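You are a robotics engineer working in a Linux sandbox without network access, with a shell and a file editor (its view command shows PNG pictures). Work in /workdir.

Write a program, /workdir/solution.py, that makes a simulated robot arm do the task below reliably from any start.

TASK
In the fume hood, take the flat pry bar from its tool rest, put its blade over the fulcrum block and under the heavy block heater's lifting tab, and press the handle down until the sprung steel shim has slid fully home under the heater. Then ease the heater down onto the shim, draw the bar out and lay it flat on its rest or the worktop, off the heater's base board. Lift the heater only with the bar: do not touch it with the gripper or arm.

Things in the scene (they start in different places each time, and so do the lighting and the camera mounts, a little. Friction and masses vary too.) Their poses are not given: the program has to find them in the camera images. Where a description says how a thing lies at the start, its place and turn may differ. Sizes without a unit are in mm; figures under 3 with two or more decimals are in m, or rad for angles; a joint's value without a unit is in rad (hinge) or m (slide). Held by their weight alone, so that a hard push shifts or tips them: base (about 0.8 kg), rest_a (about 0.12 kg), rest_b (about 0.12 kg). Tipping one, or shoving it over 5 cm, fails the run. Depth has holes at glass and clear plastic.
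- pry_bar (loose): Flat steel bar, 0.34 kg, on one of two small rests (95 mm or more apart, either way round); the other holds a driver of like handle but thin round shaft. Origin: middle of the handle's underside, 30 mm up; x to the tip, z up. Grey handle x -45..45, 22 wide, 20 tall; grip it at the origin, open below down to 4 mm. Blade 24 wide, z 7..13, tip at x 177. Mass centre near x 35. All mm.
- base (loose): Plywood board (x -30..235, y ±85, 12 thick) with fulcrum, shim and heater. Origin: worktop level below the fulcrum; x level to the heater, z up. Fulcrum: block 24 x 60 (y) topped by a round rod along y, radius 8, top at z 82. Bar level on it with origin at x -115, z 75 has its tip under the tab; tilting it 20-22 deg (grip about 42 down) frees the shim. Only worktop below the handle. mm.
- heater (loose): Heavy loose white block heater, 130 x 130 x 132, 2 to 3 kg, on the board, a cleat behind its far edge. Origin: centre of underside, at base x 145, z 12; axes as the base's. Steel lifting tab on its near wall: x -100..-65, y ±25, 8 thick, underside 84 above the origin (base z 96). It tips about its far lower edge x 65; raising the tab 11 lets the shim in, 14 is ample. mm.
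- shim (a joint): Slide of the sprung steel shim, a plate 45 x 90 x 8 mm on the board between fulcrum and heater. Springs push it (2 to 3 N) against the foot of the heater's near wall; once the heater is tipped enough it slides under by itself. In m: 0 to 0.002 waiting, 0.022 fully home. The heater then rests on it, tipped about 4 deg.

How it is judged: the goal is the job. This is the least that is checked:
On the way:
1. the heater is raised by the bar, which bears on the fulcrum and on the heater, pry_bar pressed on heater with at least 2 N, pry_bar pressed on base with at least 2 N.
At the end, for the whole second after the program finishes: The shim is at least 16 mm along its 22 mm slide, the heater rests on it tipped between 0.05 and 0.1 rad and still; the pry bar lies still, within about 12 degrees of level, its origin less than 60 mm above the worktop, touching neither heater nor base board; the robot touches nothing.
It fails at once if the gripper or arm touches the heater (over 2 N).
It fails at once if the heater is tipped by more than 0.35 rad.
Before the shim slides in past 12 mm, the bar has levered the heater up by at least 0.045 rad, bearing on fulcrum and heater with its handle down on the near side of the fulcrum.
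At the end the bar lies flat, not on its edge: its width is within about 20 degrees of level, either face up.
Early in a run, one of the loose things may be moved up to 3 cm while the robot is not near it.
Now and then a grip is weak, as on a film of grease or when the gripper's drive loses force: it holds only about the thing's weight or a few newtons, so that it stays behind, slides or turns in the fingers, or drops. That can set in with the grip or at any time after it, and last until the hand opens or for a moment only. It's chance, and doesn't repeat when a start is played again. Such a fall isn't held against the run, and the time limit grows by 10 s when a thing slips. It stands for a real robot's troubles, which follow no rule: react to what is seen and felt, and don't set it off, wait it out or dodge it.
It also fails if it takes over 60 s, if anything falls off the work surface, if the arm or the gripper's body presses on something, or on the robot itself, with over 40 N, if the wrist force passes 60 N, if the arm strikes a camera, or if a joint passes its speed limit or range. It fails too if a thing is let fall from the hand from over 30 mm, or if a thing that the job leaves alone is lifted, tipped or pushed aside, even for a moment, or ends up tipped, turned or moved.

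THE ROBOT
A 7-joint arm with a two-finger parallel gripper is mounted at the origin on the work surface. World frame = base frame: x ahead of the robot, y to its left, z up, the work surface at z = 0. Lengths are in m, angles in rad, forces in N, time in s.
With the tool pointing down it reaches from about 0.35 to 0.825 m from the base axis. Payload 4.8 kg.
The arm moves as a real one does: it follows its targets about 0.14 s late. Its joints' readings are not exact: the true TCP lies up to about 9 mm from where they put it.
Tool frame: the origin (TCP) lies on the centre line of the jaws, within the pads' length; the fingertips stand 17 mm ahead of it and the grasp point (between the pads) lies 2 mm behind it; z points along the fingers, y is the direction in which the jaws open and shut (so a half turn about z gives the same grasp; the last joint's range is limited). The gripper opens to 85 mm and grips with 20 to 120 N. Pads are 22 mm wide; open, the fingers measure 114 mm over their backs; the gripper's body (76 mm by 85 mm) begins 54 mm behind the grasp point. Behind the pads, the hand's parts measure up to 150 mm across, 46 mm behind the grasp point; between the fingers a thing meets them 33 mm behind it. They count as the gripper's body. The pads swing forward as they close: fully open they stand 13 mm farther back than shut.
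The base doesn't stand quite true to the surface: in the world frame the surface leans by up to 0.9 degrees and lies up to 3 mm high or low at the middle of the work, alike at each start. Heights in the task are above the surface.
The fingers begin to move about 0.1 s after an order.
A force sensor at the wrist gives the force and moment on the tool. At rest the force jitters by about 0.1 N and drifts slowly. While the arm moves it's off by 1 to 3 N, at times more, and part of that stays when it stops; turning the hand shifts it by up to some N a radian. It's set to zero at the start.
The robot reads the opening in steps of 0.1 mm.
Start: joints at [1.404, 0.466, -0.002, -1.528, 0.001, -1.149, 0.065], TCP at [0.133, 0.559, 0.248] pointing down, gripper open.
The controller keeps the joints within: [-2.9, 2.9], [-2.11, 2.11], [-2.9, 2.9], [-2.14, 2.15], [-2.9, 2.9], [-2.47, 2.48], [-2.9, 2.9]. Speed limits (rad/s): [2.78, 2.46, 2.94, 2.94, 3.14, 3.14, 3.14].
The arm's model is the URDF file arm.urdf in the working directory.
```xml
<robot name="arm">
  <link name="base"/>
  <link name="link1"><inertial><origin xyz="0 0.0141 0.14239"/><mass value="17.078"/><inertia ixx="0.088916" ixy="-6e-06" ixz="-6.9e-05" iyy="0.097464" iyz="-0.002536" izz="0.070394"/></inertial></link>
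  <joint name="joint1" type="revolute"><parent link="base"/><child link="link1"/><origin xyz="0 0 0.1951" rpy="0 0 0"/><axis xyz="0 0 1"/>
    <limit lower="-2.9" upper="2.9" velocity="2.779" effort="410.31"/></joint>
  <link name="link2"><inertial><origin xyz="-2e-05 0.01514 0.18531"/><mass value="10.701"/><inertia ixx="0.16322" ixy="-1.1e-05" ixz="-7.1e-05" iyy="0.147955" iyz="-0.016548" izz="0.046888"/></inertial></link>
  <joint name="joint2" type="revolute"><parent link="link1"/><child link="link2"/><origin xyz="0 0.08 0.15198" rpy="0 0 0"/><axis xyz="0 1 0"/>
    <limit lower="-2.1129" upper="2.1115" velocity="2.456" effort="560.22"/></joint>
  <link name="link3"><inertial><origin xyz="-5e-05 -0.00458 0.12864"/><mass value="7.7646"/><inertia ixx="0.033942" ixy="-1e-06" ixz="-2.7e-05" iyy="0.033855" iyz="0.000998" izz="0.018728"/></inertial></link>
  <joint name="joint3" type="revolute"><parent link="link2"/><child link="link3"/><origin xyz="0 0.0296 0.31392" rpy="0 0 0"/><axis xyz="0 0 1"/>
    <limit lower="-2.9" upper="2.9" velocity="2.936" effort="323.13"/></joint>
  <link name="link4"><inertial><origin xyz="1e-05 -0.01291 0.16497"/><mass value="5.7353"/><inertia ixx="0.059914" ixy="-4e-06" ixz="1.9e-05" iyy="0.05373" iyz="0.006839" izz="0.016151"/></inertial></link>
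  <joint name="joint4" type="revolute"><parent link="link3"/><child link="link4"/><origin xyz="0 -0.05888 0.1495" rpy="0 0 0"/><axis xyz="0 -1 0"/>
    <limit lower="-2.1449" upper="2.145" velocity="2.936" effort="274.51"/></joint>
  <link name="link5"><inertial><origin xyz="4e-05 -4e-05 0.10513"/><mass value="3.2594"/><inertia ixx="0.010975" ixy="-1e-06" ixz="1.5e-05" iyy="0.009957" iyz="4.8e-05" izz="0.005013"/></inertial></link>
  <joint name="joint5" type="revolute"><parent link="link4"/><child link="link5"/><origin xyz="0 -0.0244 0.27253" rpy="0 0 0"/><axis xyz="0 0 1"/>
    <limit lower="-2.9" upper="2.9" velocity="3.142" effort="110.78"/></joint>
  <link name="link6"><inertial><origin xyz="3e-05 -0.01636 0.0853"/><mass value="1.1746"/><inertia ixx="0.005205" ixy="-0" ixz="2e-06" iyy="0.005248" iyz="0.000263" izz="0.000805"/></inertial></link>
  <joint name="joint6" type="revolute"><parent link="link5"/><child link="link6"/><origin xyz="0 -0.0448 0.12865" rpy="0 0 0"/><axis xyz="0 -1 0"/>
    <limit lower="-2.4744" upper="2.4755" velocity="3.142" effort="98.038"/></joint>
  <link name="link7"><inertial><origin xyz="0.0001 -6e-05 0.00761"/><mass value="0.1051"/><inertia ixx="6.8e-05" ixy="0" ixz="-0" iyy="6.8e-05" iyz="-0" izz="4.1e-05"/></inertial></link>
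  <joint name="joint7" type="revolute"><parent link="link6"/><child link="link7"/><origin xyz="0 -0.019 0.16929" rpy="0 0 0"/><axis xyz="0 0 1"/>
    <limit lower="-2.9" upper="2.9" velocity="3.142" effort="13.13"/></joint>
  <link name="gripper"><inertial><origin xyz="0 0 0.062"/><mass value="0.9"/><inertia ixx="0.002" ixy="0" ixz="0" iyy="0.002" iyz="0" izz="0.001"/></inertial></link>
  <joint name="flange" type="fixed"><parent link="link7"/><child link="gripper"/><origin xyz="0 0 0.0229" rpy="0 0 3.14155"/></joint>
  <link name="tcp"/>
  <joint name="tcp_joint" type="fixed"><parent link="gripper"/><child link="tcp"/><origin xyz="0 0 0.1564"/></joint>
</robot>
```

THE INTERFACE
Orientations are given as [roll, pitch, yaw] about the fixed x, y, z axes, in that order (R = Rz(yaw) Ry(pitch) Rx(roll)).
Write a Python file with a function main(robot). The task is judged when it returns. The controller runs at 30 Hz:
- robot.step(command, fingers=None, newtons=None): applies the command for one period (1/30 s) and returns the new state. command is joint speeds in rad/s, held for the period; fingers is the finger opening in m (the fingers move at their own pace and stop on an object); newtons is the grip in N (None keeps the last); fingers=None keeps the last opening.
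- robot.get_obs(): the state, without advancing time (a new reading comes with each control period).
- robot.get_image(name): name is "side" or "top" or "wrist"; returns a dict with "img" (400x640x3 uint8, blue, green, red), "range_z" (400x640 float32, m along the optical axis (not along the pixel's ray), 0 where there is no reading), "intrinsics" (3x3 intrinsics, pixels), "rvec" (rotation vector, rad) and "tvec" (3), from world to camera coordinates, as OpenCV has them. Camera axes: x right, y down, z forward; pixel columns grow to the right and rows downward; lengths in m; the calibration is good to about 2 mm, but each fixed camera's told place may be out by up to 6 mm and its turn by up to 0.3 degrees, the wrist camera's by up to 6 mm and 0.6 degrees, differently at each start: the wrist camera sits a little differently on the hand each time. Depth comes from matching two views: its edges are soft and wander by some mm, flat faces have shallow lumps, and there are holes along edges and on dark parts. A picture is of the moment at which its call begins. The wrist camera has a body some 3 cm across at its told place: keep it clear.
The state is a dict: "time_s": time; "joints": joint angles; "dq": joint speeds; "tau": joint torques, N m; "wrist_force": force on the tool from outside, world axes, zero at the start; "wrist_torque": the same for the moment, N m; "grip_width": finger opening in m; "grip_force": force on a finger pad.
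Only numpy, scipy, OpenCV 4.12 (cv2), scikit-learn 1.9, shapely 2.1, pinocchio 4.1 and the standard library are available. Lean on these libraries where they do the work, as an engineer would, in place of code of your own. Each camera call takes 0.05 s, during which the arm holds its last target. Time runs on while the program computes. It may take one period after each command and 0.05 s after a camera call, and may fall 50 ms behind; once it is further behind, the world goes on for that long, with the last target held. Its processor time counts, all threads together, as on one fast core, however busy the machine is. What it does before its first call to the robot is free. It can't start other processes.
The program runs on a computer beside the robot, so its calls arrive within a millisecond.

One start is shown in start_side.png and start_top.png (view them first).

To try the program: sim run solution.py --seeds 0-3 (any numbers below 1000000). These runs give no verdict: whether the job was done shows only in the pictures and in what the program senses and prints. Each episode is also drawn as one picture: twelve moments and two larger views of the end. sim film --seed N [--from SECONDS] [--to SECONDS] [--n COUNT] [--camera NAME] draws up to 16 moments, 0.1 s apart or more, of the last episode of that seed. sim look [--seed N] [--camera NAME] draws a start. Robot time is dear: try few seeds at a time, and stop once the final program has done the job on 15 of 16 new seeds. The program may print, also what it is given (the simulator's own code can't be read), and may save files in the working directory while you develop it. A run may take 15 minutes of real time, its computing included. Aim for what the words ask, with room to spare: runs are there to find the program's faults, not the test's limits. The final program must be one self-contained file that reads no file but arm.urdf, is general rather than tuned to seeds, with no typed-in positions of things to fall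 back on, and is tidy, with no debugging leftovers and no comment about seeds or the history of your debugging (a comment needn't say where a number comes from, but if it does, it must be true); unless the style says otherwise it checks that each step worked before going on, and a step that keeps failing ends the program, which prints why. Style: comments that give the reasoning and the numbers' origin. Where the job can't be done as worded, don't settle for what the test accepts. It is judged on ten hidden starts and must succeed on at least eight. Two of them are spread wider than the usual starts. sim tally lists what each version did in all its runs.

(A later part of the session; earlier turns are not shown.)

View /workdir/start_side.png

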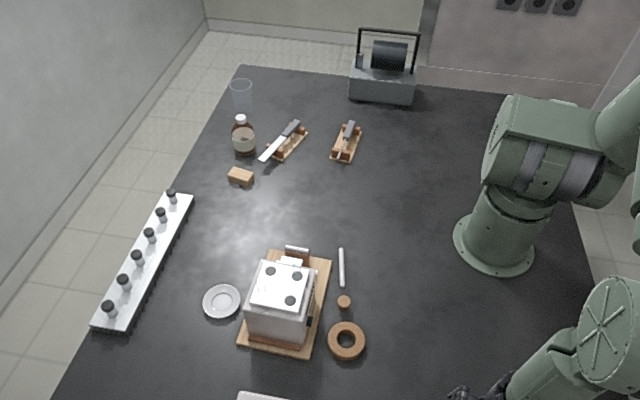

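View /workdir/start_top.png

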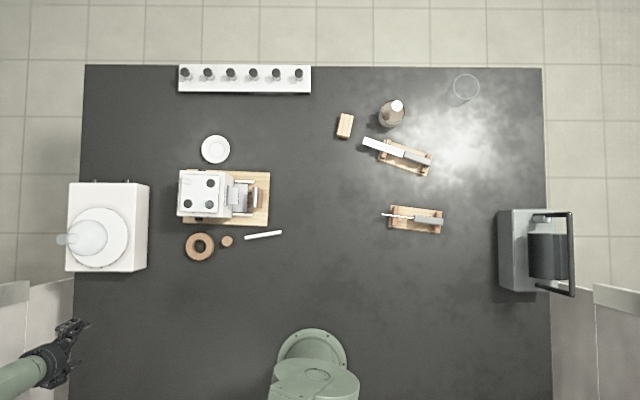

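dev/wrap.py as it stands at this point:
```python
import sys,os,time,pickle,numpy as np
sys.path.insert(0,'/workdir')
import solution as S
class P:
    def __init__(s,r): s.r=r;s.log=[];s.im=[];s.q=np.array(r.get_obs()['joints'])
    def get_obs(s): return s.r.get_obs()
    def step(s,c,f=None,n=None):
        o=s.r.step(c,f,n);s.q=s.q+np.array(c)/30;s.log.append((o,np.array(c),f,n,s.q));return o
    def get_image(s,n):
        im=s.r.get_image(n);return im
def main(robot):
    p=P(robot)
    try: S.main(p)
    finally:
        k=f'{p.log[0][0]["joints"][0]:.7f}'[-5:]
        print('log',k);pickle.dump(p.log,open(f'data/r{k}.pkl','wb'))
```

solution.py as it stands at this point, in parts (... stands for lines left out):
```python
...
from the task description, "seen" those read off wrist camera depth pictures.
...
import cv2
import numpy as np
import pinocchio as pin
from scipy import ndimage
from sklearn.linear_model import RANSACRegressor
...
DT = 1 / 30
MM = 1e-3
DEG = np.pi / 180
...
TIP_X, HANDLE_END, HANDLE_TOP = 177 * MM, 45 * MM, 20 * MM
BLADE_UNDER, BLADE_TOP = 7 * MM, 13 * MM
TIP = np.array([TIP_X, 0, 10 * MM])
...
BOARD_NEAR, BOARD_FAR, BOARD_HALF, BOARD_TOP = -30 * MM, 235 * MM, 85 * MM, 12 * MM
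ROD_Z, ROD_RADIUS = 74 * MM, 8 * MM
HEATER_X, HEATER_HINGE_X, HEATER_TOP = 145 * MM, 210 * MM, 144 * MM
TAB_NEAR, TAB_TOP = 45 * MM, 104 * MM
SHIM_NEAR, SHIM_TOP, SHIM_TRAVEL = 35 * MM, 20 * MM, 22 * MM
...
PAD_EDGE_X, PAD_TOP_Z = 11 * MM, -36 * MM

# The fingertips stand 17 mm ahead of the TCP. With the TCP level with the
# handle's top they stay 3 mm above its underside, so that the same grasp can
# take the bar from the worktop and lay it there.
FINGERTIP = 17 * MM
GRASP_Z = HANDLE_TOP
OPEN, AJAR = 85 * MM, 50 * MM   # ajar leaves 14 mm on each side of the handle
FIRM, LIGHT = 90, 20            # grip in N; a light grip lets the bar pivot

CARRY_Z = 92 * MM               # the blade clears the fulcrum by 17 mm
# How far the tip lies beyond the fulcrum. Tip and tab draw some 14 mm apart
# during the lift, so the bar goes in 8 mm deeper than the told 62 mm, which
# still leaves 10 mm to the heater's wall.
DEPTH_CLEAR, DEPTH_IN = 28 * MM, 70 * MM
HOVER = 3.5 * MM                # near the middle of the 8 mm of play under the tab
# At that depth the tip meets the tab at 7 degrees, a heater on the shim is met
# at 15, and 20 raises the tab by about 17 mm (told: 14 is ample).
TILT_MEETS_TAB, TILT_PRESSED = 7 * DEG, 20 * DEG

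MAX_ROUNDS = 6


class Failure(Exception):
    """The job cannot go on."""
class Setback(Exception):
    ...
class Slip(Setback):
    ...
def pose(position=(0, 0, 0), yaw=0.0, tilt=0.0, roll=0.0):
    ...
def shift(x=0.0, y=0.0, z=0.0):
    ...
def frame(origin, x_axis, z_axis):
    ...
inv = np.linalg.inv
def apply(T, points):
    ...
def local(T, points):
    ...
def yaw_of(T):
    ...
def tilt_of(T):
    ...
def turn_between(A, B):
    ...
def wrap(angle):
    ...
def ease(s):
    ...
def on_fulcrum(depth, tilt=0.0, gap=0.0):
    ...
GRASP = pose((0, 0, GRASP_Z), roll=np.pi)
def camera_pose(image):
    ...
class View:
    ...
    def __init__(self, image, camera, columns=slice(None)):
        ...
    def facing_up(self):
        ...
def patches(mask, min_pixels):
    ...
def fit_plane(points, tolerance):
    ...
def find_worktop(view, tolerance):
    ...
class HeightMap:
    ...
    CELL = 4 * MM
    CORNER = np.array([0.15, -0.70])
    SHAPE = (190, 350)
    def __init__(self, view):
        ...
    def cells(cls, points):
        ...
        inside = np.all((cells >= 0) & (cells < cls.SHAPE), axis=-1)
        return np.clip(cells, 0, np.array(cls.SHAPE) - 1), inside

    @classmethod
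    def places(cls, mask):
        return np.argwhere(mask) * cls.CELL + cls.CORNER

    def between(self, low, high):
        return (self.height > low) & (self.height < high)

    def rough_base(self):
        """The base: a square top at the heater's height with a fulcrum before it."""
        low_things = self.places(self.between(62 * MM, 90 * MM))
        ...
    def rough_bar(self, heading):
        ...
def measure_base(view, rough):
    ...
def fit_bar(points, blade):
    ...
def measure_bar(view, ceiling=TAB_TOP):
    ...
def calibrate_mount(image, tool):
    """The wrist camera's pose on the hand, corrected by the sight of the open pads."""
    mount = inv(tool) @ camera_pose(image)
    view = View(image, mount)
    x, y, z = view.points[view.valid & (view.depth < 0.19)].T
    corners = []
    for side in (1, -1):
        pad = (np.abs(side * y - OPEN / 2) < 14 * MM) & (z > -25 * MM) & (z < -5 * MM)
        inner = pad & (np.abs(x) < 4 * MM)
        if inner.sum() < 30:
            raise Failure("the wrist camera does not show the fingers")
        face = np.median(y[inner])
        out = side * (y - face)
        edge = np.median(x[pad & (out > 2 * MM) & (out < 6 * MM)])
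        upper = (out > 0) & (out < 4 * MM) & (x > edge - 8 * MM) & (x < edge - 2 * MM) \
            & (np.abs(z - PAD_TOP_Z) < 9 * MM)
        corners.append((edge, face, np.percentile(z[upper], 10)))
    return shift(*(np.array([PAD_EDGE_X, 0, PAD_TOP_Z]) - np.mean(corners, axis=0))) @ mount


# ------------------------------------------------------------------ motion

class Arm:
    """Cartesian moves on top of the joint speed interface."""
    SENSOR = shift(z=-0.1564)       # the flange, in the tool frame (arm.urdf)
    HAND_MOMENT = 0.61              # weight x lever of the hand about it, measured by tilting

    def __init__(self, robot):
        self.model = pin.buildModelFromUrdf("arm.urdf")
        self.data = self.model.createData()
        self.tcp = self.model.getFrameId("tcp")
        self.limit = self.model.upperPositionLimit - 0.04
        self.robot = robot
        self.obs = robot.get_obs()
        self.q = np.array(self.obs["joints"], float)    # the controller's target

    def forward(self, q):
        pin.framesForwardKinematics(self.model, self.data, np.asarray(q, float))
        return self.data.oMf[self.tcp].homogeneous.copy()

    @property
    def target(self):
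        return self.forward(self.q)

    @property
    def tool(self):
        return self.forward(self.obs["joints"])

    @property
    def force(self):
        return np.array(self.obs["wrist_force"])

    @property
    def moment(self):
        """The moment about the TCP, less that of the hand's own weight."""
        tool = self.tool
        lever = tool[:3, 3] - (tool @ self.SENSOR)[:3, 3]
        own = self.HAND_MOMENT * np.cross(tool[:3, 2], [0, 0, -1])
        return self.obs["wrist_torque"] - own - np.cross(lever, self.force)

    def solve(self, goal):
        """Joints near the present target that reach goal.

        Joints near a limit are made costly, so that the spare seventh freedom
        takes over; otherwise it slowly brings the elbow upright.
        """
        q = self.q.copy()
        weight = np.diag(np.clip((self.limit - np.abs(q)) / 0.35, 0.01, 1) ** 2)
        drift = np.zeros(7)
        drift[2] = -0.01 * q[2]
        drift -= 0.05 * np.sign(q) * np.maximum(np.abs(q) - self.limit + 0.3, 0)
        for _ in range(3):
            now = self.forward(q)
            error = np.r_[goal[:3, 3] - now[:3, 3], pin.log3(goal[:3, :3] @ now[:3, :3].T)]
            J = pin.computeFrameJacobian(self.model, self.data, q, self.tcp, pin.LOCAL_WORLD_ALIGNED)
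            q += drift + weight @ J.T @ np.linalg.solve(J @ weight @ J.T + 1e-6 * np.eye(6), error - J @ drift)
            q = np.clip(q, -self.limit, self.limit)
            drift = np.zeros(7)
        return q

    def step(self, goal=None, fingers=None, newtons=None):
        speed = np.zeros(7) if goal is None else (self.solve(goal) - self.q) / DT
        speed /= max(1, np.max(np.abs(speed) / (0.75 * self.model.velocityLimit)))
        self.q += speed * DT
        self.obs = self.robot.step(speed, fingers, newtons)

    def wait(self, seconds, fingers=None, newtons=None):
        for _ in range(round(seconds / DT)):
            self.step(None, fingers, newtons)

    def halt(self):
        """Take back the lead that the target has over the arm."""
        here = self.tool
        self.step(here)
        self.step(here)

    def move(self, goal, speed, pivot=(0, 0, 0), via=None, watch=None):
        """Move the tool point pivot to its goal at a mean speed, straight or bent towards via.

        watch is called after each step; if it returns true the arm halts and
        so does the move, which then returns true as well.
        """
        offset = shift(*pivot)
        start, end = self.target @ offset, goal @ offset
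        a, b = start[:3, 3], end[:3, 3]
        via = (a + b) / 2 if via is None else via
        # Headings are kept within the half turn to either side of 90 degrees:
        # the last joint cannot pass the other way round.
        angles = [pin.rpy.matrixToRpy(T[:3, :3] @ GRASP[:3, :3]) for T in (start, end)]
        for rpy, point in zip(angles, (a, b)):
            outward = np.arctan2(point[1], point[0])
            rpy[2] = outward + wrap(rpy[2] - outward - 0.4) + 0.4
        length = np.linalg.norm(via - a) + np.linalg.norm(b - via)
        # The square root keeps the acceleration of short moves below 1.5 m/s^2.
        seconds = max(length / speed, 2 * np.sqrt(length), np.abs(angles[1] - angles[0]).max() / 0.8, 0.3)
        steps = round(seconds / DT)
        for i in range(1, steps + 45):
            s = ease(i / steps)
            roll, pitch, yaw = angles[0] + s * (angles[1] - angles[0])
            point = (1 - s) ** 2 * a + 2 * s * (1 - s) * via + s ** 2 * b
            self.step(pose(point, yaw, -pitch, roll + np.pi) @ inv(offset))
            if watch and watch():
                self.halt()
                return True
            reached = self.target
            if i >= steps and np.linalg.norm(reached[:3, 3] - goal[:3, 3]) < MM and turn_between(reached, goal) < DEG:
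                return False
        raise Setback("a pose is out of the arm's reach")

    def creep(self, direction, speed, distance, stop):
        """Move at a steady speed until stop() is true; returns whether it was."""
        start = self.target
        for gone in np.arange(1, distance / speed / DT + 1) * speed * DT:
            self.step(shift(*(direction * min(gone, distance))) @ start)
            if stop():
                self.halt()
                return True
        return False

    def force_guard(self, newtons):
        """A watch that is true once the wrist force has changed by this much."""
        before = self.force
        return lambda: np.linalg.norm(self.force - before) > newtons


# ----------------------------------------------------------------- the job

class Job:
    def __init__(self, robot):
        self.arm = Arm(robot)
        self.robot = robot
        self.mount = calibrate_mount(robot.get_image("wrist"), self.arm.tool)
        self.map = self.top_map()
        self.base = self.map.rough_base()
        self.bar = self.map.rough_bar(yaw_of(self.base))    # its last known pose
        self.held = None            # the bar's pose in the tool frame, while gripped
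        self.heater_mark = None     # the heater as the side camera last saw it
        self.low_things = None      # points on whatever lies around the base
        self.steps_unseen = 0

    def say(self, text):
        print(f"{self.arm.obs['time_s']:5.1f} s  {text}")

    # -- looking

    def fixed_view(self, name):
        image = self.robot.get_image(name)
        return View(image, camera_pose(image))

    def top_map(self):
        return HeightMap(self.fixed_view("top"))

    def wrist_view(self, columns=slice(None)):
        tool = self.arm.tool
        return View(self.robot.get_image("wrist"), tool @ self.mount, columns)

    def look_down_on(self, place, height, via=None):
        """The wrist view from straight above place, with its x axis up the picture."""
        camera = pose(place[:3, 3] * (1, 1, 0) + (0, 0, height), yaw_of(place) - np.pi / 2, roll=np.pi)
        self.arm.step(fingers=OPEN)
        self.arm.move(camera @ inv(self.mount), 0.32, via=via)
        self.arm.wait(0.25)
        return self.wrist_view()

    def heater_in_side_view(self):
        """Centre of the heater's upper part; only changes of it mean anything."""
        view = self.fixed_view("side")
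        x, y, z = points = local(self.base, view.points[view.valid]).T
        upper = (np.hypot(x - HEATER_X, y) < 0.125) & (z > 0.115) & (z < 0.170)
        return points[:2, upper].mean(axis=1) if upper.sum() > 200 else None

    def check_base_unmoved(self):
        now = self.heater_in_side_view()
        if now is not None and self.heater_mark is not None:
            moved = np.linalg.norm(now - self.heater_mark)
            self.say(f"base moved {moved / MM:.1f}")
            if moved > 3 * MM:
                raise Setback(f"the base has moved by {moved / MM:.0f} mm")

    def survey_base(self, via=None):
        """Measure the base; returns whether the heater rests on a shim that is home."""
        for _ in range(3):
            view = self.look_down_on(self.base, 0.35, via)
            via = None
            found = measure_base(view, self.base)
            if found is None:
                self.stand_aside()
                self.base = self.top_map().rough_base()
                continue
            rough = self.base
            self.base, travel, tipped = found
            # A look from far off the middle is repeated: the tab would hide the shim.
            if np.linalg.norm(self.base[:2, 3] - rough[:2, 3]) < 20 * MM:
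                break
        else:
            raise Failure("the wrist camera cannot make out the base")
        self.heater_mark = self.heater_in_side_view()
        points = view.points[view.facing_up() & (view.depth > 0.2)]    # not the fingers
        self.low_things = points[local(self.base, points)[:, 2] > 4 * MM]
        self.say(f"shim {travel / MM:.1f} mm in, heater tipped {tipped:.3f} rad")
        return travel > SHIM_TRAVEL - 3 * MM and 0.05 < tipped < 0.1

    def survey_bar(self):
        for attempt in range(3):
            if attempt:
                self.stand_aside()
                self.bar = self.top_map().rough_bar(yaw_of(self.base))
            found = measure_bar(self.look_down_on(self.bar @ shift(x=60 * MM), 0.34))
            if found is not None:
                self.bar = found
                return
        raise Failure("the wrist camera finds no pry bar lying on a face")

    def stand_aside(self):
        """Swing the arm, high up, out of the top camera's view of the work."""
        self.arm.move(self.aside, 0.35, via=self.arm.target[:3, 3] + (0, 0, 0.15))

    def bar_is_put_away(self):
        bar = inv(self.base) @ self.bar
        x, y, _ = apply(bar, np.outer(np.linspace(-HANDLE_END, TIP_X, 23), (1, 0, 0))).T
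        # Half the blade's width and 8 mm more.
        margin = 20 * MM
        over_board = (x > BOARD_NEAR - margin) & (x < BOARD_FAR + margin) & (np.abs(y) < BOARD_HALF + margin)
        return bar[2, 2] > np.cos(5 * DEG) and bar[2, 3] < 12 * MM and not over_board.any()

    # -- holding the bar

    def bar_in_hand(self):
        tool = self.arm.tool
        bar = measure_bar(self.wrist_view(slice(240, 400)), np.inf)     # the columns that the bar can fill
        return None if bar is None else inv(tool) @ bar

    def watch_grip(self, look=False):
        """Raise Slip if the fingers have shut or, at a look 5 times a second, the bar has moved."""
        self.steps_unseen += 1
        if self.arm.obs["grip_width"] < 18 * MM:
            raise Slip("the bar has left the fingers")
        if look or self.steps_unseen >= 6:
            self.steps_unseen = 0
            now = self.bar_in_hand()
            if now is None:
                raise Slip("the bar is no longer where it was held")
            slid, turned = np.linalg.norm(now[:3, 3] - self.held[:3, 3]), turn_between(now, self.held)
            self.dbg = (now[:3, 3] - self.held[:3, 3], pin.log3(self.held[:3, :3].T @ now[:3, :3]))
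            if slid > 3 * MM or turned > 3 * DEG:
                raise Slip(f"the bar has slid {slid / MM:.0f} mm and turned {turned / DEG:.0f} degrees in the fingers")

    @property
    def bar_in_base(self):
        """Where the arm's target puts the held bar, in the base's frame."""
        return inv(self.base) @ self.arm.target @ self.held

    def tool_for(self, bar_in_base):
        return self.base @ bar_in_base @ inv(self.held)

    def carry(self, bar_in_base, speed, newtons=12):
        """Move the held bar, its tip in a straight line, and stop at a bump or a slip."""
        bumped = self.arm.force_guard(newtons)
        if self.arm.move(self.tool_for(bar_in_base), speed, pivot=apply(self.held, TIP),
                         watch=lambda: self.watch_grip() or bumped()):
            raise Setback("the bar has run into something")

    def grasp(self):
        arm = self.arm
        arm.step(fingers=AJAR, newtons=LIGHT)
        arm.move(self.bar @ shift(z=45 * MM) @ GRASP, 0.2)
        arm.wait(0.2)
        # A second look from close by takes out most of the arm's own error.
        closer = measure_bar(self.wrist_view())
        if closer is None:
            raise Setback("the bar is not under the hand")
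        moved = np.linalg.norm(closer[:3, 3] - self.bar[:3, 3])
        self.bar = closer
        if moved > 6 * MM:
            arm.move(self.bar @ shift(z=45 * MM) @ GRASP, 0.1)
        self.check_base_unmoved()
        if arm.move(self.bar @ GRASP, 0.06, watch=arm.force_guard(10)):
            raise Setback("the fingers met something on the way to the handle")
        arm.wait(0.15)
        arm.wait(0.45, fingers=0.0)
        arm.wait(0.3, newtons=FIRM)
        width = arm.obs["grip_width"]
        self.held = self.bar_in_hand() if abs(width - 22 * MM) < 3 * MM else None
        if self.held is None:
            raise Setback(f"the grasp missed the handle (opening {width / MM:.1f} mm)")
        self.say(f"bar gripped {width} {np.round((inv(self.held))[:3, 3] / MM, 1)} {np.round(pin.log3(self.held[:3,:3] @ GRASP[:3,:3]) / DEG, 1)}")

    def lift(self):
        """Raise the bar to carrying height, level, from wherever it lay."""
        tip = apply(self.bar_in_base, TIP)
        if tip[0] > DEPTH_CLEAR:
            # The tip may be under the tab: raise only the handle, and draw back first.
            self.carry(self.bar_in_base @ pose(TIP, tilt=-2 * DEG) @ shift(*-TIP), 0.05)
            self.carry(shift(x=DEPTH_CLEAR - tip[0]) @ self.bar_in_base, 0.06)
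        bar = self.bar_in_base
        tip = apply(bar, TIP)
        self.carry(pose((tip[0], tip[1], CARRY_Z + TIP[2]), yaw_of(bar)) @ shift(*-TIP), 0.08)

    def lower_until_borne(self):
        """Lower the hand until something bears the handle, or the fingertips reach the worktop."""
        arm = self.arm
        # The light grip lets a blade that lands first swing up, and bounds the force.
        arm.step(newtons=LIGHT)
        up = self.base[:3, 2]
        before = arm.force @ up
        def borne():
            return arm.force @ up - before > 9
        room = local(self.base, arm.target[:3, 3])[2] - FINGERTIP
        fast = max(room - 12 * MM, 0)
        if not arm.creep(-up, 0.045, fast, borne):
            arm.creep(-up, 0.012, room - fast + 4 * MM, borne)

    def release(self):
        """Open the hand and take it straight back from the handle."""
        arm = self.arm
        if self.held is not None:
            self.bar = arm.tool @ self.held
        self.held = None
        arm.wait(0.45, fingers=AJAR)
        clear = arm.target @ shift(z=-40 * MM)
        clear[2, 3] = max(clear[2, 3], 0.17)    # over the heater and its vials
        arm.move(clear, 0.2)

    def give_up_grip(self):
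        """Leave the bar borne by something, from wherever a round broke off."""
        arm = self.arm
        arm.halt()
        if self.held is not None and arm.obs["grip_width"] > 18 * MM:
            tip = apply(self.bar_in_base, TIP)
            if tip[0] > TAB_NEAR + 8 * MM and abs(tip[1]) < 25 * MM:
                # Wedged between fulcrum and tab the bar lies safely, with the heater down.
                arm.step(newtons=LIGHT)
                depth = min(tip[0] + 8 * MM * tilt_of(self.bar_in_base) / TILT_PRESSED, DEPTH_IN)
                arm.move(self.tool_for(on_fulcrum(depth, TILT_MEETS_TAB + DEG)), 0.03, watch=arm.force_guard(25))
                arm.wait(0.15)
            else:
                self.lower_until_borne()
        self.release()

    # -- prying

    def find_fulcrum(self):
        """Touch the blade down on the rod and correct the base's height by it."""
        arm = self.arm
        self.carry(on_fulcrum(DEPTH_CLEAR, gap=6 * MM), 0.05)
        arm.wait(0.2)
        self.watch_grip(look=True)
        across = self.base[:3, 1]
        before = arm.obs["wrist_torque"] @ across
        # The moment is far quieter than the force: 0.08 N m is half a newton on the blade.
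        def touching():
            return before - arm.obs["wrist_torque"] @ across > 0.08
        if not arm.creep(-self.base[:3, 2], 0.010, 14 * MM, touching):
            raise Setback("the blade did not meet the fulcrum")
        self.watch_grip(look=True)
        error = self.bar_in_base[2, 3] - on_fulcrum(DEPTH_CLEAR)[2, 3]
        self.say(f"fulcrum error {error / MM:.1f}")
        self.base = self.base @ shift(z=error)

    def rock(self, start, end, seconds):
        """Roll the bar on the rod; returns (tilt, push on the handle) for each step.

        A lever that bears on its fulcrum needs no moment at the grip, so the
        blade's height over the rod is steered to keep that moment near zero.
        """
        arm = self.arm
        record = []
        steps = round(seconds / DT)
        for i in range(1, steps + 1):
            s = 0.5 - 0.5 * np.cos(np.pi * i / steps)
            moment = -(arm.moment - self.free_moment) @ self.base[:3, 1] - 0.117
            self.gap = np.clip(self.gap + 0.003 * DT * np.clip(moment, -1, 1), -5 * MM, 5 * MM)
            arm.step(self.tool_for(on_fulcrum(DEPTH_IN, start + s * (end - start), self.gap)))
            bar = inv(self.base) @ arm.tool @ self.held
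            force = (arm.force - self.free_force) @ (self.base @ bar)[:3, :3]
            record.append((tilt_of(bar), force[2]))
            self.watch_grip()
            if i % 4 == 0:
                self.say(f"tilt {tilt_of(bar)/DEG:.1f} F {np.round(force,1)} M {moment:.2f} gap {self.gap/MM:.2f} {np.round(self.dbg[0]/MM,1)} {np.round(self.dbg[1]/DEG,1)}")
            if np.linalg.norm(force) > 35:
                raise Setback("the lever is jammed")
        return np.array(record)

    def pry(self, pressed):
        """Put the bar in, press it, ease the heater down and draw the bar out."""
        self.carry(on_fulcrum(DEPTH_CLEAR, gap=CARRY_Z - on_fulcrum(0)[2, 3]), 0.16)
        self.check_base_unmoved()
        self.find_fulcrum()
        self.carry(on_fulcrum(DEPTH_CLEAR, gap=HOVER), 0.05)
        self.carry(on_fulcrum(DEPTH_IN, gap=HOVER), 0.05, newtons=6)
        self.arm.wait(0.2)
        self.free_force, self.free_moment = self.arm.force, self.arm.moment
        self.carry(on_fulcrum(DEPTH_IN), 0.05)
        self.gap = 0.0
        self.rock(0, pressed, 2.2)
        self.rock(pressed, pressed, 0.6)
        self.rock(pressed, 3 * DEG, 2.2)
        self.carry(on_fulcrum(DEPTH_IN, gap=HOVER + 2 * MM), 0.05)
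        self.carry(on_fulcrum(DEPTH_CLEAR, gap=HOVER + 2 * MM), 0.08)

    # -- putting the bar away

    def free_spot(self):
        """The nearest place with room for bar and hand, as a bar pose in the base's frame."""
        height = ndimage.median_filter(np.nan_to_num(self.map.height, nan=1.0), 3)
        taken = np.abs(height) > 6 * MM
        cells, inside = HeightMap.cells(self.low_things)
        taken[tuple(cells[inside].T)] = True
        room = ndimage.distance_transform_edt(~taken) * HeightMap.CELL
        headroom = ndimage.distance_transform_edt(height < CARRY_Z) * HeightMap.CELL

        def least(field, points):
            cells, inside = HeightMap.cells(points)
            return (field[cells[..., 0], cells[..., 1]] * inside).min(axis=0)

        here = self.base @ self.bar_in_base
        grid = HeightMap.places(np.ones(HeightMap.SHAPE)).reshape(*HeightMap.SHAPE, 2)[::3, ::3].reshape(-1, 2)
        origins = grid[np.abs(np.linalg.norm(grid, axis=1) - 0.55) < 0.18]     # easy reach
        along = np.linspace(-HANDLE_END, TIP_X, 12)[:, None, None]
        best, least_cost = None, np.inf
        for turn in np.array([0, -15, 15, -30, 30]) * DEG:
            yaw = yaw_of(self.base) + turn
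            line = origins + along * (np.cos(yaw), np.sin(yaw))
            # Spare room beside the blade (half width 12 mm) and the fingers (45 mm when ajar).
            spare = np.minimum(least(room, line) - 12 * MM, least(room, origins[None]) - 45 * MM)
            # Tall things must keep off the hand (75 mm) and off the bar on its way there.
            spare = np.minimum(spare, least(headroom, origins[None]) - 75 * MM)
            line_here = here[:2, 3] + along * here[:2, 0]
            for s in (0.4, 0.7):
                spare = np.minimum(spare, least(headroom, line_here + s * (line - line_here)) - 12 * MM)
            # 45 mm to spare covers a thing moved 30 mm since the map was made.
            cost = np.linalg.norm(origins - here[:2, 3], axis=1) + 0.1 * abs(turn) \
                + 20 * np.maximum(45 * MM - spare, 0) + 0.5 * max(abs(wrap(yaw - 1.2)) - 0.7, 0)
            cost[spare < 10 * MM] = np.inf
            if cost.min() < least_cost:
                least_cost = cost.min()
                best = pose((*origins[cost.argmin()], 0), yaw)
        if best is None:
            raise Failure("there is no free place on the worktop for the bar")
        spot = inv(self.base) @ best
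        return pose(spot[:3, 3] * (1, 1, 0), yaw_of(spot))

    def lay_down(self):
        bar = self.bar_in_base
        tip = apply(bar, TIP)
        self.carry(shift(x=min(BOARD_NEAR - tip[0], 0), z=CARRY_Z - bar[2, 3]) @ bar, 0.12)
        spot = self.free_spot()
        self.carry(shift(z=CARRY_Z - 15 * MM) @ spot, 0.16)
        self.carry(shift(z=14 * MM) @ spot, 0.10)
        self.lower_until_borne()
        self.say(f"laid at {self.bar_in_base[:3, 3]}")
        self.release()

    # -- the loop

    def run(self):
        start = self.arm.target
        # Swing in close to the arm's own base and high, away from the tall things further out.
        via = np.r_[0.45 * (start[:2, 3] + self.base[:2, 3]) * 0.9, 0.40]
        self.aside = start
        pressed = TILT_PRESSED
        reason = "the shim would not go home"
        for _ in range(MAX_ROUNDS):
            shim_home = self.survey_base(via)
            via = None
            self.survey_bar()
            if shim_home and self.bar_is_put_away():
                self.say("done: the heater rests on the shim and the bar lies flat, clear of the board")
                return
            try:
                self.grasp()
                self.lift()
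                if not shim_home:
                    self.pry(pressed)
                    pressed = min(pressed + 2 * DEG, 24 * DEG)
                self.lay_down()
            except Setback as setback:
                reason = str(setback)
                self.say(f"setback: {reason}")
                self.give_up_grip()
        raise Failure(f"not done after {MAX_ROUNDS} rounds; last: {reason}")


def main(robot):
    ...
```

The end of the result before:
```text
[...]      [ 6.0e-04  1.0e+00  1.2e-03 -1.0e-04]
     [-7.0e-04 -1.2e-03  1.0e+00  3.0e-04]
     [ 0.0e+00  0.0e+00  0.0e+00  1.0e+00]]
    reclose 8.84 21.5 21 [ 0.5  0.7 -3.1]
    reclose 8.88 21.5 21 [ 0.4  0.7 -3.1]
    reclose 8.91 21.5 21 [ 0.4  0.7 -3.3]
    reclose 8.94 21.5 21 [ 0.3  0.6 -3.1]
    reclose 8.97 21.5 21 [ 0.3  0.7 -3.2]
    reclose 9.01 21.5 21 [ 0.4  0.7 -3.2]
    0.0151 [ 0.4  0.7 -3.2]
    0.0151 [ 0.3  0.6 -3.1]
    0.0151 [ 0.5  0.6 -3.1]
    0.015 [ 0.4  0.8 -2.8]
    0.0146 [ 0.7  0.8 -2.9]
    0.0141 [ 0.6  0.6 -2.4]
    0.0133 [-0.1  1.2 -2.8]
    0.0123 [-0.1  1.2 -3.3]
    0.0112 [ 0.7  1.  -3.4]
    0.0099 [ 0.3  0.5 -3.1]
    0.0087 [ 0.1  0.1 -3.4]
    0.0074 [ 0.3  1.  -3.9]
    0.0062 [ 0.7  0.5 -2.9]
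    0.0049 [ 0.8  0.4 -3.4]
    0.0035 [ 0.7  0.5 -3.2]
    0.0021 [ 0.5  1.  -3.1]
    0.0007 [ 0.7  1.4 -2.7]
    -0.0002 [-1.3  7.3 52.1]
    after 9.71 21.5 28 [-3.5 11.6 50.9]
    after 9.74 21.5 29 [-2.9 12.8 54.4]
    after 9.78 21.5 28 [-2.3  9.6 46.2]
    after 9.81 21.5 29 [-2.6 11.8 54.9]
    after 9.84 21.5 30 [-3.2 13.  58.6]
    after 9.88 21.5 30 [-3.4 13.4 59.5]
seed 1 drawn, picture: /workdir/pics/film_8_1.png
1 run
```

```bash
cd /workdir; python - <<'E'
s=open('solution.py').read()
def rep(a,b):
    global s
    assert s.count(a)==1,a
    s=s.replace(a,b)
def between(a,b,new):
    global s
    i=s.index(a);j=s.index(b,i);s=s[:i]+new+s[j:]
rep('''FIRM, LIGHT = 90, 20            # grip in N; a light grip lets the bar pivot
''','''GRIP = 80                       # N; the pads then sink about 2 mm into their 22 mm gap
PAD_CENTRE = np.array([0, 0, 12 * MM])      # where the pads hold the bar, in its frame
LET_GO_GAP = 3 * MM             # the arm is stiff (some 50 N/mm), so it never presses the bar down
''')
rep('''HOVER = 3.5 * MM                # near the middle of the 8 mm of play under the tab''','''HOVER = 2.5 * MM                # of the 8 mm of play between rod and tab''')
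rep('''TILT_MEETS_TAB, TILT_PRESSED = 7 * DEG, 20 * DEG''','''TILT_MEETS_TAB, TILT_EASED, TILT_PRESSED = 7 * DEG, 10.5 * DEG, 20 * DEG''')
between('''    @property
    def moment(self):''','    def solve(','''    def moment_about(self, point):
        """The outside moment on the tool, less that of the hand's own weight."""
        tool = self.tool
        own = self.HAND_MOMENT * np.cross(tool[:3, 2], [0, 0, -1])
        return self.obs["wrist_torque"] - own + np.cross((tool @ self.SENSOR)[:3, 3] - point, self.force)

''')
between('    def watch_grip(','    @property\n    def bar_in_base','''    def watch_grip(self, look=False, play=3 * DEG):
        """Raise Slip if the grip feels wrong or, at a look every sixth step, the bar has moved."""
        if self.arm.obs["grip_width"] < EMPTY:
            raise Slip("the bar has left the fingers")
        if self.arm.obs["grip_force"] < GRIP / 3:
            raise Slip("the grip has lost its force")
        self.steps_unseen += 1
        if look or self.steps_unseen >= 6:
            self.steps_unseen = 0
            now = self.bar_in_hand()
            if now is None:
                raise Slip("the bar is no longer where it was held")
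            slid = np.linalg.norm(apply(now, PAD_CENTRE) - apply(self.held, PAD_CENTRE))
            turned = turn_between(now, self.held)
            self.dbg = np.maximum(self.dbg, (slid / MM, turned / DEG))
            if slid > 3 * MM or turned > play:
                raise Slip(f"the bar has slid {slid / MM:.0f} mm and turned {turned / DEG:.0f} degrees in the fingers")

    def update_held(self):
        """Accept the bar's present place in the hand, if the camera can make it out."""
        now = self.bar_in_hand()
        if now is not None:
            self.held = now

''')
rep('''        self.steps_unseen = 0

    def say(self, text):
        print(f"{self.arm.obs['time_s']:5.1f} s  {text}")''','''        self.steps_unseen = 0
        self.dbg = np.zeros(2)

    def say(self, text):
        print(f"{self.arm.obs['time_s']:5.1f} s  {text}", np.round(self.dbg, 1))
        self.dbg = np.zeros(2)''')
rep('''PAD_CENTRE =''','''EMPTY = 17 * MM                 # an opening below this has no handle in it
PAD_CENTRE =''')
rep("arm.step(fingers=AJAR, newtons=LIGHT)","arm.step(fingers=AJAR, newtons=GRIP)")
between('        if arm.move(self.bar @ GRASP, 0.06','    # -- prying','''        if arm.move(self.bar @ GRASP, 0.045, watch=arm.force_guard(6)):
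            raise Setback("the fingers met something on the way to the handle")
        arm.wait(0.2)
        arm.wait(0.5, fingers=0.0)
        width = arm.obs["grip_width"]
        self.held = self.bar_in_hand() if EMPTY < width < 25 * MM else None
        if self.held is None:
            raise Setback(f"the grasp missed the handle (opening {width / MM:.1f} mm)")
        self.say(f"bar gripped {width} {np.round((inv(self.held))[:3, 3] / MM, 1)} {np.round(pin.log3(self.held[:3,:3] @ GRASP[:3,:3]) / DEG, 1)}")

    def lift(self):
        """Raise the bar to carrying height, level and short of the heater, from wherever it lay."""
        tip = apply(self.bar_in_base, TIP)
        if tip[0] > DEPTH_CLEAR and abs(tip[1]) < 45 * MM:
            # The tip may be under the tab: raise only the handle, and draw back first.
            self.carry(self.bar_in_base @ pose(TIP, tilt=-2 * DEG) @ shift(*-TIP), 0.03)
            self.carry(shift(x=DEPTH_CLEAR - tip[0]) @ self.bar_in_base, 0.06)
        else:
            # Try the grip while the bar has only a little way to fall.
            self.carry(shift(z=12 * MM) @ self.bar_in_base, 0.04)
            self.arm.wait(0.15)
            self.watch_grip(look=True)
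        bar = self.bar_in_base
        x, y, _ = apply(bar, TIP)
        self.carry(pose((x, y, CARRY_Z + TIP[2]), yaw_of(bar)) @ shift(*-TIP), 0.1)
        if x > DEPTH_CLEAR + 5 * MM:
            self.carry(shift(x=DEPTH_CLEAR - x) @ self.bar_in_base, 0.15)

    def lower(self):
        """Bring the handle straight down to just above whatever lies beneath it.

        A blade that lands first turns in the fingers under a few newtons.
        """
        arm = self.arm
        worktop = find_worktop(self.wrist_view(), 1.5 * MM)
        def height():
            tool = inv(worktop) @ arm.tool
            return min(apply(tool @ self.held, PAD_CENTRE)[2] - PAD_CENTRE[2], tool[2, 3] - FINGERTIP)

        bar = arm.tool @ self.held
        if np.linalg.norm(bar[:2, 3] - self.bar[:2, 3]) < 12 * MM:
            floor = ground = local(worktop, self.bar[:3, 3])[2]     # back where it was taken from
        else:
            floor, ground = 0.0, self.map.highest_near(bar[:3, 3], HANDLE_END + 20 * MM)
            blade = apply(inv(self.base) @ bar, np.outer(np.linspace(HANDLE_END, TIP_X, 15), (1, 0, 0)))
            if np.any(np.all(np.abs(blade[:, :2]) < (15 * MM, 45 * MM), axis=1)):
                floor = 18 * MM     # leaning on the fulcrum, the bar stands on its handle's end
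        down = -worktop[:3, 2]
        pushed = arm.force_guard(10)
        # A quick move overshoots by up to 3 mm, and a mapped thing's height is as unsure.
        quick = height() - max(floor, ground) - 11 * MM
        if quick > 0 and arm.move(shift(*(down * quick)) @ arm.target, 0.06, watch=pushed):
            return
        arm.creep(down, 0.008, height() - floor, lambda: pushed() or height() < floor + LET_GO_GAP)

    def release(self):
        """Open the hand and take it straight back from the handle."""
        arm = self.arm
        if self.held is not None:
            self.bar = arm.tool @ self.held
        self.held = None
        arm.wait(0.4, fingers=AJAR)
        clear = arm.target @ shift(z=-40 * MM)
        clear[2, 3] = max(clear[2, 3], 0.17)    # over the heater and its vials
        arm.move(clear, 0.2)

    def give_up_grip(self):
        """Leave the bar borne by something, from wherever a round broke off."""
        arm = self.arm
        arm.halt()
        arm.wait(0.2)
        if self.held is not None and arm.obs["grip_width"] > EMPTY:
            self.update_held()
            bar = self.bar_in_base
            tip = apply(bar, TIP)
            if tip[0] > TAB_NEAR + 7 * MM and abs(tip[1]) < 25 * MM and 80 * MM < tip[2] < 120 * MM:
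                # Between fulcrum and tab the bar lies safely, once the heater is eased down.
                depth = TIP_X + (bar[:3, 3] - (0, 0, ROD_Z)) @ bar[:3, 0] - ROD_RADIUS * tilt_of(bar)
                wedged = on_fulcrum(min(depth, DEPTH_IN), TILT_MEETS_TAB + DEG)
                arm.move(self.tool_for(wedged), 0.02, watch=arm.force_guard(25))
                arm.wait(0.15)
            else:
                self.lower()
        self.release()

''')
between('    def rock(','    # -- putting the bar away','''    def rock(self, start, end, seconds, hold):
        """Roll the bar on the rod from one tilt to another, then stay there.

        The grip gives way as a hinge would, at well under the moment that it
        takes to hold up the heater, so the rod bears the load and the bar may
        turn a little in the fingers without that being a slip.
        """
        arm = self.arm
        jammed = arm.force_guard(30)
        steps = round(seconds / DT)
        for i in range(1, steps + round(hold / DT) + 1):
            tilt = start + (end - start) * (0.5 - 0.5 * np.cos(np.pi * min(i / steps, 1)))
            gap = HOVER * max(0, 1 - tilt / (0.7 * TILT_MEETS_TAB))     # closes before the tab is met
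            arm.step(self.tool_for(on_fulcrum(DEPTH_IN, tilt, gap)))
            self.watch_grip(play=7 * DEG)
            if jammed():
                raise Setback("the lever is jammed")

    def tip_load(self):
        """The force that bears down on the tip, plus a constant, from the moment about the rod."""
        moments = []
        for _ in range(4):
            self.arm.step()
            moments.append(self.arm.moment_about(apply(self.base, np.array([0, 0, ROD_Z + ROD_RADIUS]))))
        return np.mean(moments, axis=0) @ self.base[:3, 1] / DEPTH_IN

    def insert(self):
        self.carry(on_fulcrum(DEPTH_CLEAR, gap=CARRY_Z - on_fulcrum(0)[2, 3]), 0.2)
        self.check_base_unmoved()
        self.find_fulcrum()
        self.carry(on_fulcrum(DEPTH_IN, gap=HOVER), 0.05, newtons=7)
        self.arm.wait(0.15)

    def pry(self):
        """Press the handle and ease it back, further each time, until the shim bears the heater."""
        unloaded = self.tip_load()
        tilt = 0.0
        for pressed in TILT_PRESSED + np.array([0, 2, 4]) * DEG:
            self.rock(tilt, pressed, 2.0, hold=0.5)
            raised = self.tip_load() - unloaded
            # A heater of 2 to 3 kg puts 8 to 13 N on the tip.
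            if raised < 4:
                raise Setback("the bar does not carry the heater")
            tilt = TILT_EASED
            self.rock(pressed, tilt, 1.6, hold=0.2)
            eased = self.tip_load() - unloaded
            self.say(f"load on the tip: {raised:.1f} N pressed, {eased:.1f} N eased back")
            if eased < raised / 2:
                return
        raise Setback("the shim does not take the heater's weight")

    def withdraw(self):
        self.update_held()
        self.carry(on_fulcrum(DEPTH_IN, gap=2 * HOVER), 0.05)
        self.update_held()
        self.carry(on_fulcrum(BOARD_NEAR, gap=2 * HOVER), 0.11)

''')
between('    def lay_down(','    # -- the loop','''    def lay_down(self):
        height = self.bar_in_base[2, 3]
        self.carry(shift(z=height) @ self.free_spot(), 0.16)
        self.lower()
        self.say(f"laid at {self.bar_in_base[:3, 3]}")
        self.release()

''')
rep("headroom = ndimage.distance_transform_edt(height < CARRY_Z)","headroom = ndimage.distance_transform_edt(height < 65 * MM)")
rep('''        pressed = TILT_PRESSED
        reason''','''        reason''')
rep('''                    self.pry(pressed)
                    pressed = min(pressed + 2 * DEG, 24 * DEG)
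''','''                    self.insert()
                    self.pry()
                    self.withdraw()
''')
rep('''    def between(self, low, high):''','''    def highest_near(self, point, radius):
        near = np.linalg.norm(self.places(np.ones(self.SHAPE)) - point[:2], axis=1) < radius
        return np.nanpercentile(self.height.ravel()[near], 97)

    def between(self, low, high):''')
open('solution.py','w').write(s)
E
rm data/r*; time sim run dev/wrap.py --seeds 0-3
```

```text
seed 0: ran (57.23 s, 0.13 s of it while the program computed)
  peaks (forces smoothed over 0.04 s; joint_speed as a share of its limit): {'wrist_N': 19.14, 'joint_speed': 0.59}
  printed:
      2.7 s  shim 0.8 mm in, heater tipped 0.003 rad [0. 0.]
      5.7 s  base moved 1.1 [0. 0.]
      7.5 s  bar gripped 0.020086 [ 0.3 -0.2 19.2] [ 0.3 -0.1  0.1] [0. 0.]
     11.7 s  base moved 0.5 [0.2 0.1]
     13.2 s  fulcrum error 0.1 [0.2 0.5]
     20.2 s  load on the tip: 10.4 N pressed, 2.6 N eased back [0.4 3.6]
     20.8 s  setback: the bar has run into something [0.2 0.5]
     23.7 s  shim 20.9 mm in, heater tipped 0.079 rad [0. 0.]
     25.6 s  base moved 0.7 [0. 0.]
     27.4 s  bar gripped 0.020086 [ 0.8 -0.2 19.8] [0.3 0.1 0.1] [0. 0.]
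     27.8 s  setback: the bar has run into something [0.1 0. ]
     30.3 s  shim 20.4 mm in, heater tipped 0.079 rad [0. 0.]
     32.2 s  base moved 0.5 [0. 0.]
     34.0 s  bar gripped 0.020086 [ 0.9 -0.  19.8] [ 0.4  0.  -0. ] [0. 0.]
     34.4 s  setback: the bar has run into something [0.1 0.2]
     37.0 s  shim 20.7 mm in, heater tipped 0.079 rad [0. 0.]
     38.9 s  base moved 0.4 [0. 0.]
     40.7 s  bar gripped 0.020086 [ 0.9 -0.  19.6] [0.3 0.  0.1] [0. 0.]
     41.2 s  setback: the bar has run into something [0.2 0.4]
     43.7 s  shim 20.7 mm in, heater tipped 0.079 rad [0. 0.]
     45.6 s  base moved 0.8 [0. 0.]
     47.4 s  bar gripped 0.020086 [ 1.  -0.1 19.6] [0.2 0.  0. ] [0. 0.]
     47.8 s  setback: the bar has run into something [0.1 0.1]
     50.2 s  shim 20.0 mm in, heater tipped 0.079 rad [0. 0.]
     52.2 s  base moved 0.4 [0. 0.]
     53.9 s  bar gripped 0.020086 [ 1.5 -0.1 19.7] [ 0.3 -0.  -0. ] [0. 0.]
     54.3 s  setback: the bar has run into something [0.2 0.2]
    giving up: not done after 6 rounds; last: the bar has run into something
    log 44050
seed 1: ran (28.41 s, 0.14 s of it while the program computed)
  peaks (forces smoothed over 0.04 s; joint_speed as a share of its limit): {'wrist_N': 12.41, 'joint_speed': 0.74}
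  printed:
      3.0 s  shim 0.2 mm in, heater tipped -0.003 rad [0. 0.]
      5.3 s  base moved 0.9 [0. 0.]
      7.1 s  bar gripped 0.020086 [ 0.5  0.1 19.7] [ 0.2 -0.1 -0.2] [0. 0.]
      9.2 s  base moved 0.4 [0.2 0.3]
     10.9 s  fulcrum error -1.1 [0.1 0.4]
     17.9 s  load on the tip: 12.9 N pressed, 1.0 N eased back [0.2 1. ]
     23.2 s  laid at [-0.289497    0.11640514  0.00381169] [0.3 0.5]
     25.7 s  shim 20.8 mm in, heater tipped 0.072 rad [0. 0.]
     27.1 s  done: the heater rests on the shim and the bar lies flat, clear of the board [0. 0.]
    log 44121
seed 2: ran (49.78 s, 0.13 s of it while the program computed)
  peaks (forces smoothed over 0.04 s; joint_speed as a share of its limit): {'wrist_N': 31.65, 'joint_speed': 0.62}
  printed:
      2.8 s  shim 0.7 mm in, heater tipped -0.001 rad [0. 0.]
      5.3 s  base moved 0.2 [0. 0.]
      7.2 s  bar gripped 0.020086 [ 0.3 -0.1 20. ] [-0.3  0.   0.1] [0. 0.]
      7.5 s  setback: the bar has run into something [0. 0.]
     10.6 s  shim 0.6 mm in, heater tipped -0.001 rad [0. 0.]
     13.1 s  base moved 1.8 [0. 0.]
     14.9 s  bar gripped 0.020086 [ 0.2 -0.  20.3] [-0.2  0.1  0.1] [0. 0.]
     15.2 s  setback: the bar has run into something [0.1 0.2]
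     18.4 s  shim 0.4 mm in, heater tipped -0.002 rad [0. 0.]
     20.9 s  base moved 1.4 [0. 0.]
     22.7 s  bar gripped 0.020086 [ 0.2  0.  20.2] [0.1 0.  0. ] [0. 0.]
     23.0 s  setback: the bar has run into something [0.1 0.1]
     26.1 s  shim 0.7 mm in, heater tipped -0.002 rad [0. 0.]
     28.6 s  base moved 0.4 [0. 0.]
     30.5 s  bar gripped 0.020086 [ 0.2  0.  20.2] [-0.1 -0.  -0. ] [0. 0.]
     30.8 s  setback: the bar has run into something [0.2 0.2]
     33.9 s  shim -0.1 mm in, heater tipped -0.001 rad [0. 0.]
     36.4 s  base moved 1.3 [0. 0.]
     38.2 s  bar gripped 0.020086 [ 0.4 -0.1 20.3] [-0.1  0.   0.1] [0. 0.]
     38.6 s  setback: the bar has run into something [0.3 0.2]
     42.0 s  shim -0.3 mm in, heater tipped -0.002 rad [0. 0.]
     44.5 s  base moved 0.4 [0. 0.]
     46.3 s  bar gripped 0.020086 [ 0.2 -0.  20.3] [ 0. -0.  0.] [0. 0.]
     46.7 s  setback: the bar has run into something [0.1 0.1]
    giving up: not done after 6 rounds; last: the bar has run into something
    log 44069
seed 3: ran (38.71 s, 0.14 s of it while the program computed)
  peaks (forces smoothed over 0.04 s; joint_speed as a share of its limit): {'wrist_N': 22.37, 'joint_speed': 0.68}
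  printed:
      3.1 s  shim 0.8 mm in, heater tipped 0.001 rad [0. 0.]
      5.8 s  base moved 0.4 [0. 0.]
      7.6 s  bar gripped 0.020207 [ 0.1 -0.2 19.6] [-0.1 -0.   0.2] [0. 0.]
      7.9 s  setback: the bar has run into something [0. 0.]
     11.2 s  shim 0.5 mm in, heater tipped 0.001 rad [0. 0.]
     14.0 s  base moved 0.4 [0. 0.]
     15.8 s  bar gripped 0.020086 [-0.1 -0.3 19.3] [ 0.  -0.2  0.2] [0. 0.]
     19.3 s  base moved 0.6 [0.2 0.2]
     20.9 s  fulcrum error -0.4 [0.2 0.7]
     27.8 s  load on the tip: 10.0 N pressed, -0.3 N eased back [0.3 1.2]
     33.3 s  laid at [-0.34011349  0.06974462  0.00410402] [0.4 0.9]
     35.9 s  shim 20.8 mm in, heater tipped 0.077 rad [0. 0.]
     37.4 s  done: the heater rests on the shim and the bar lies flat, clear of the board [0. 0.]
    log 44041
seed 0 drawn, picture: /workdir/pics/film_12_0.png
seed 1 drawn, picture: /workdir/pics/film_12_1.png
seed 2 drawn, picture: /workdir/pics/film_12_2.png
seed 3 drawn, picture: /workdir/pics/film_12_3.png
4 run

real	1m12.623s
user	0m0.023s
sys	0m0.004s
```

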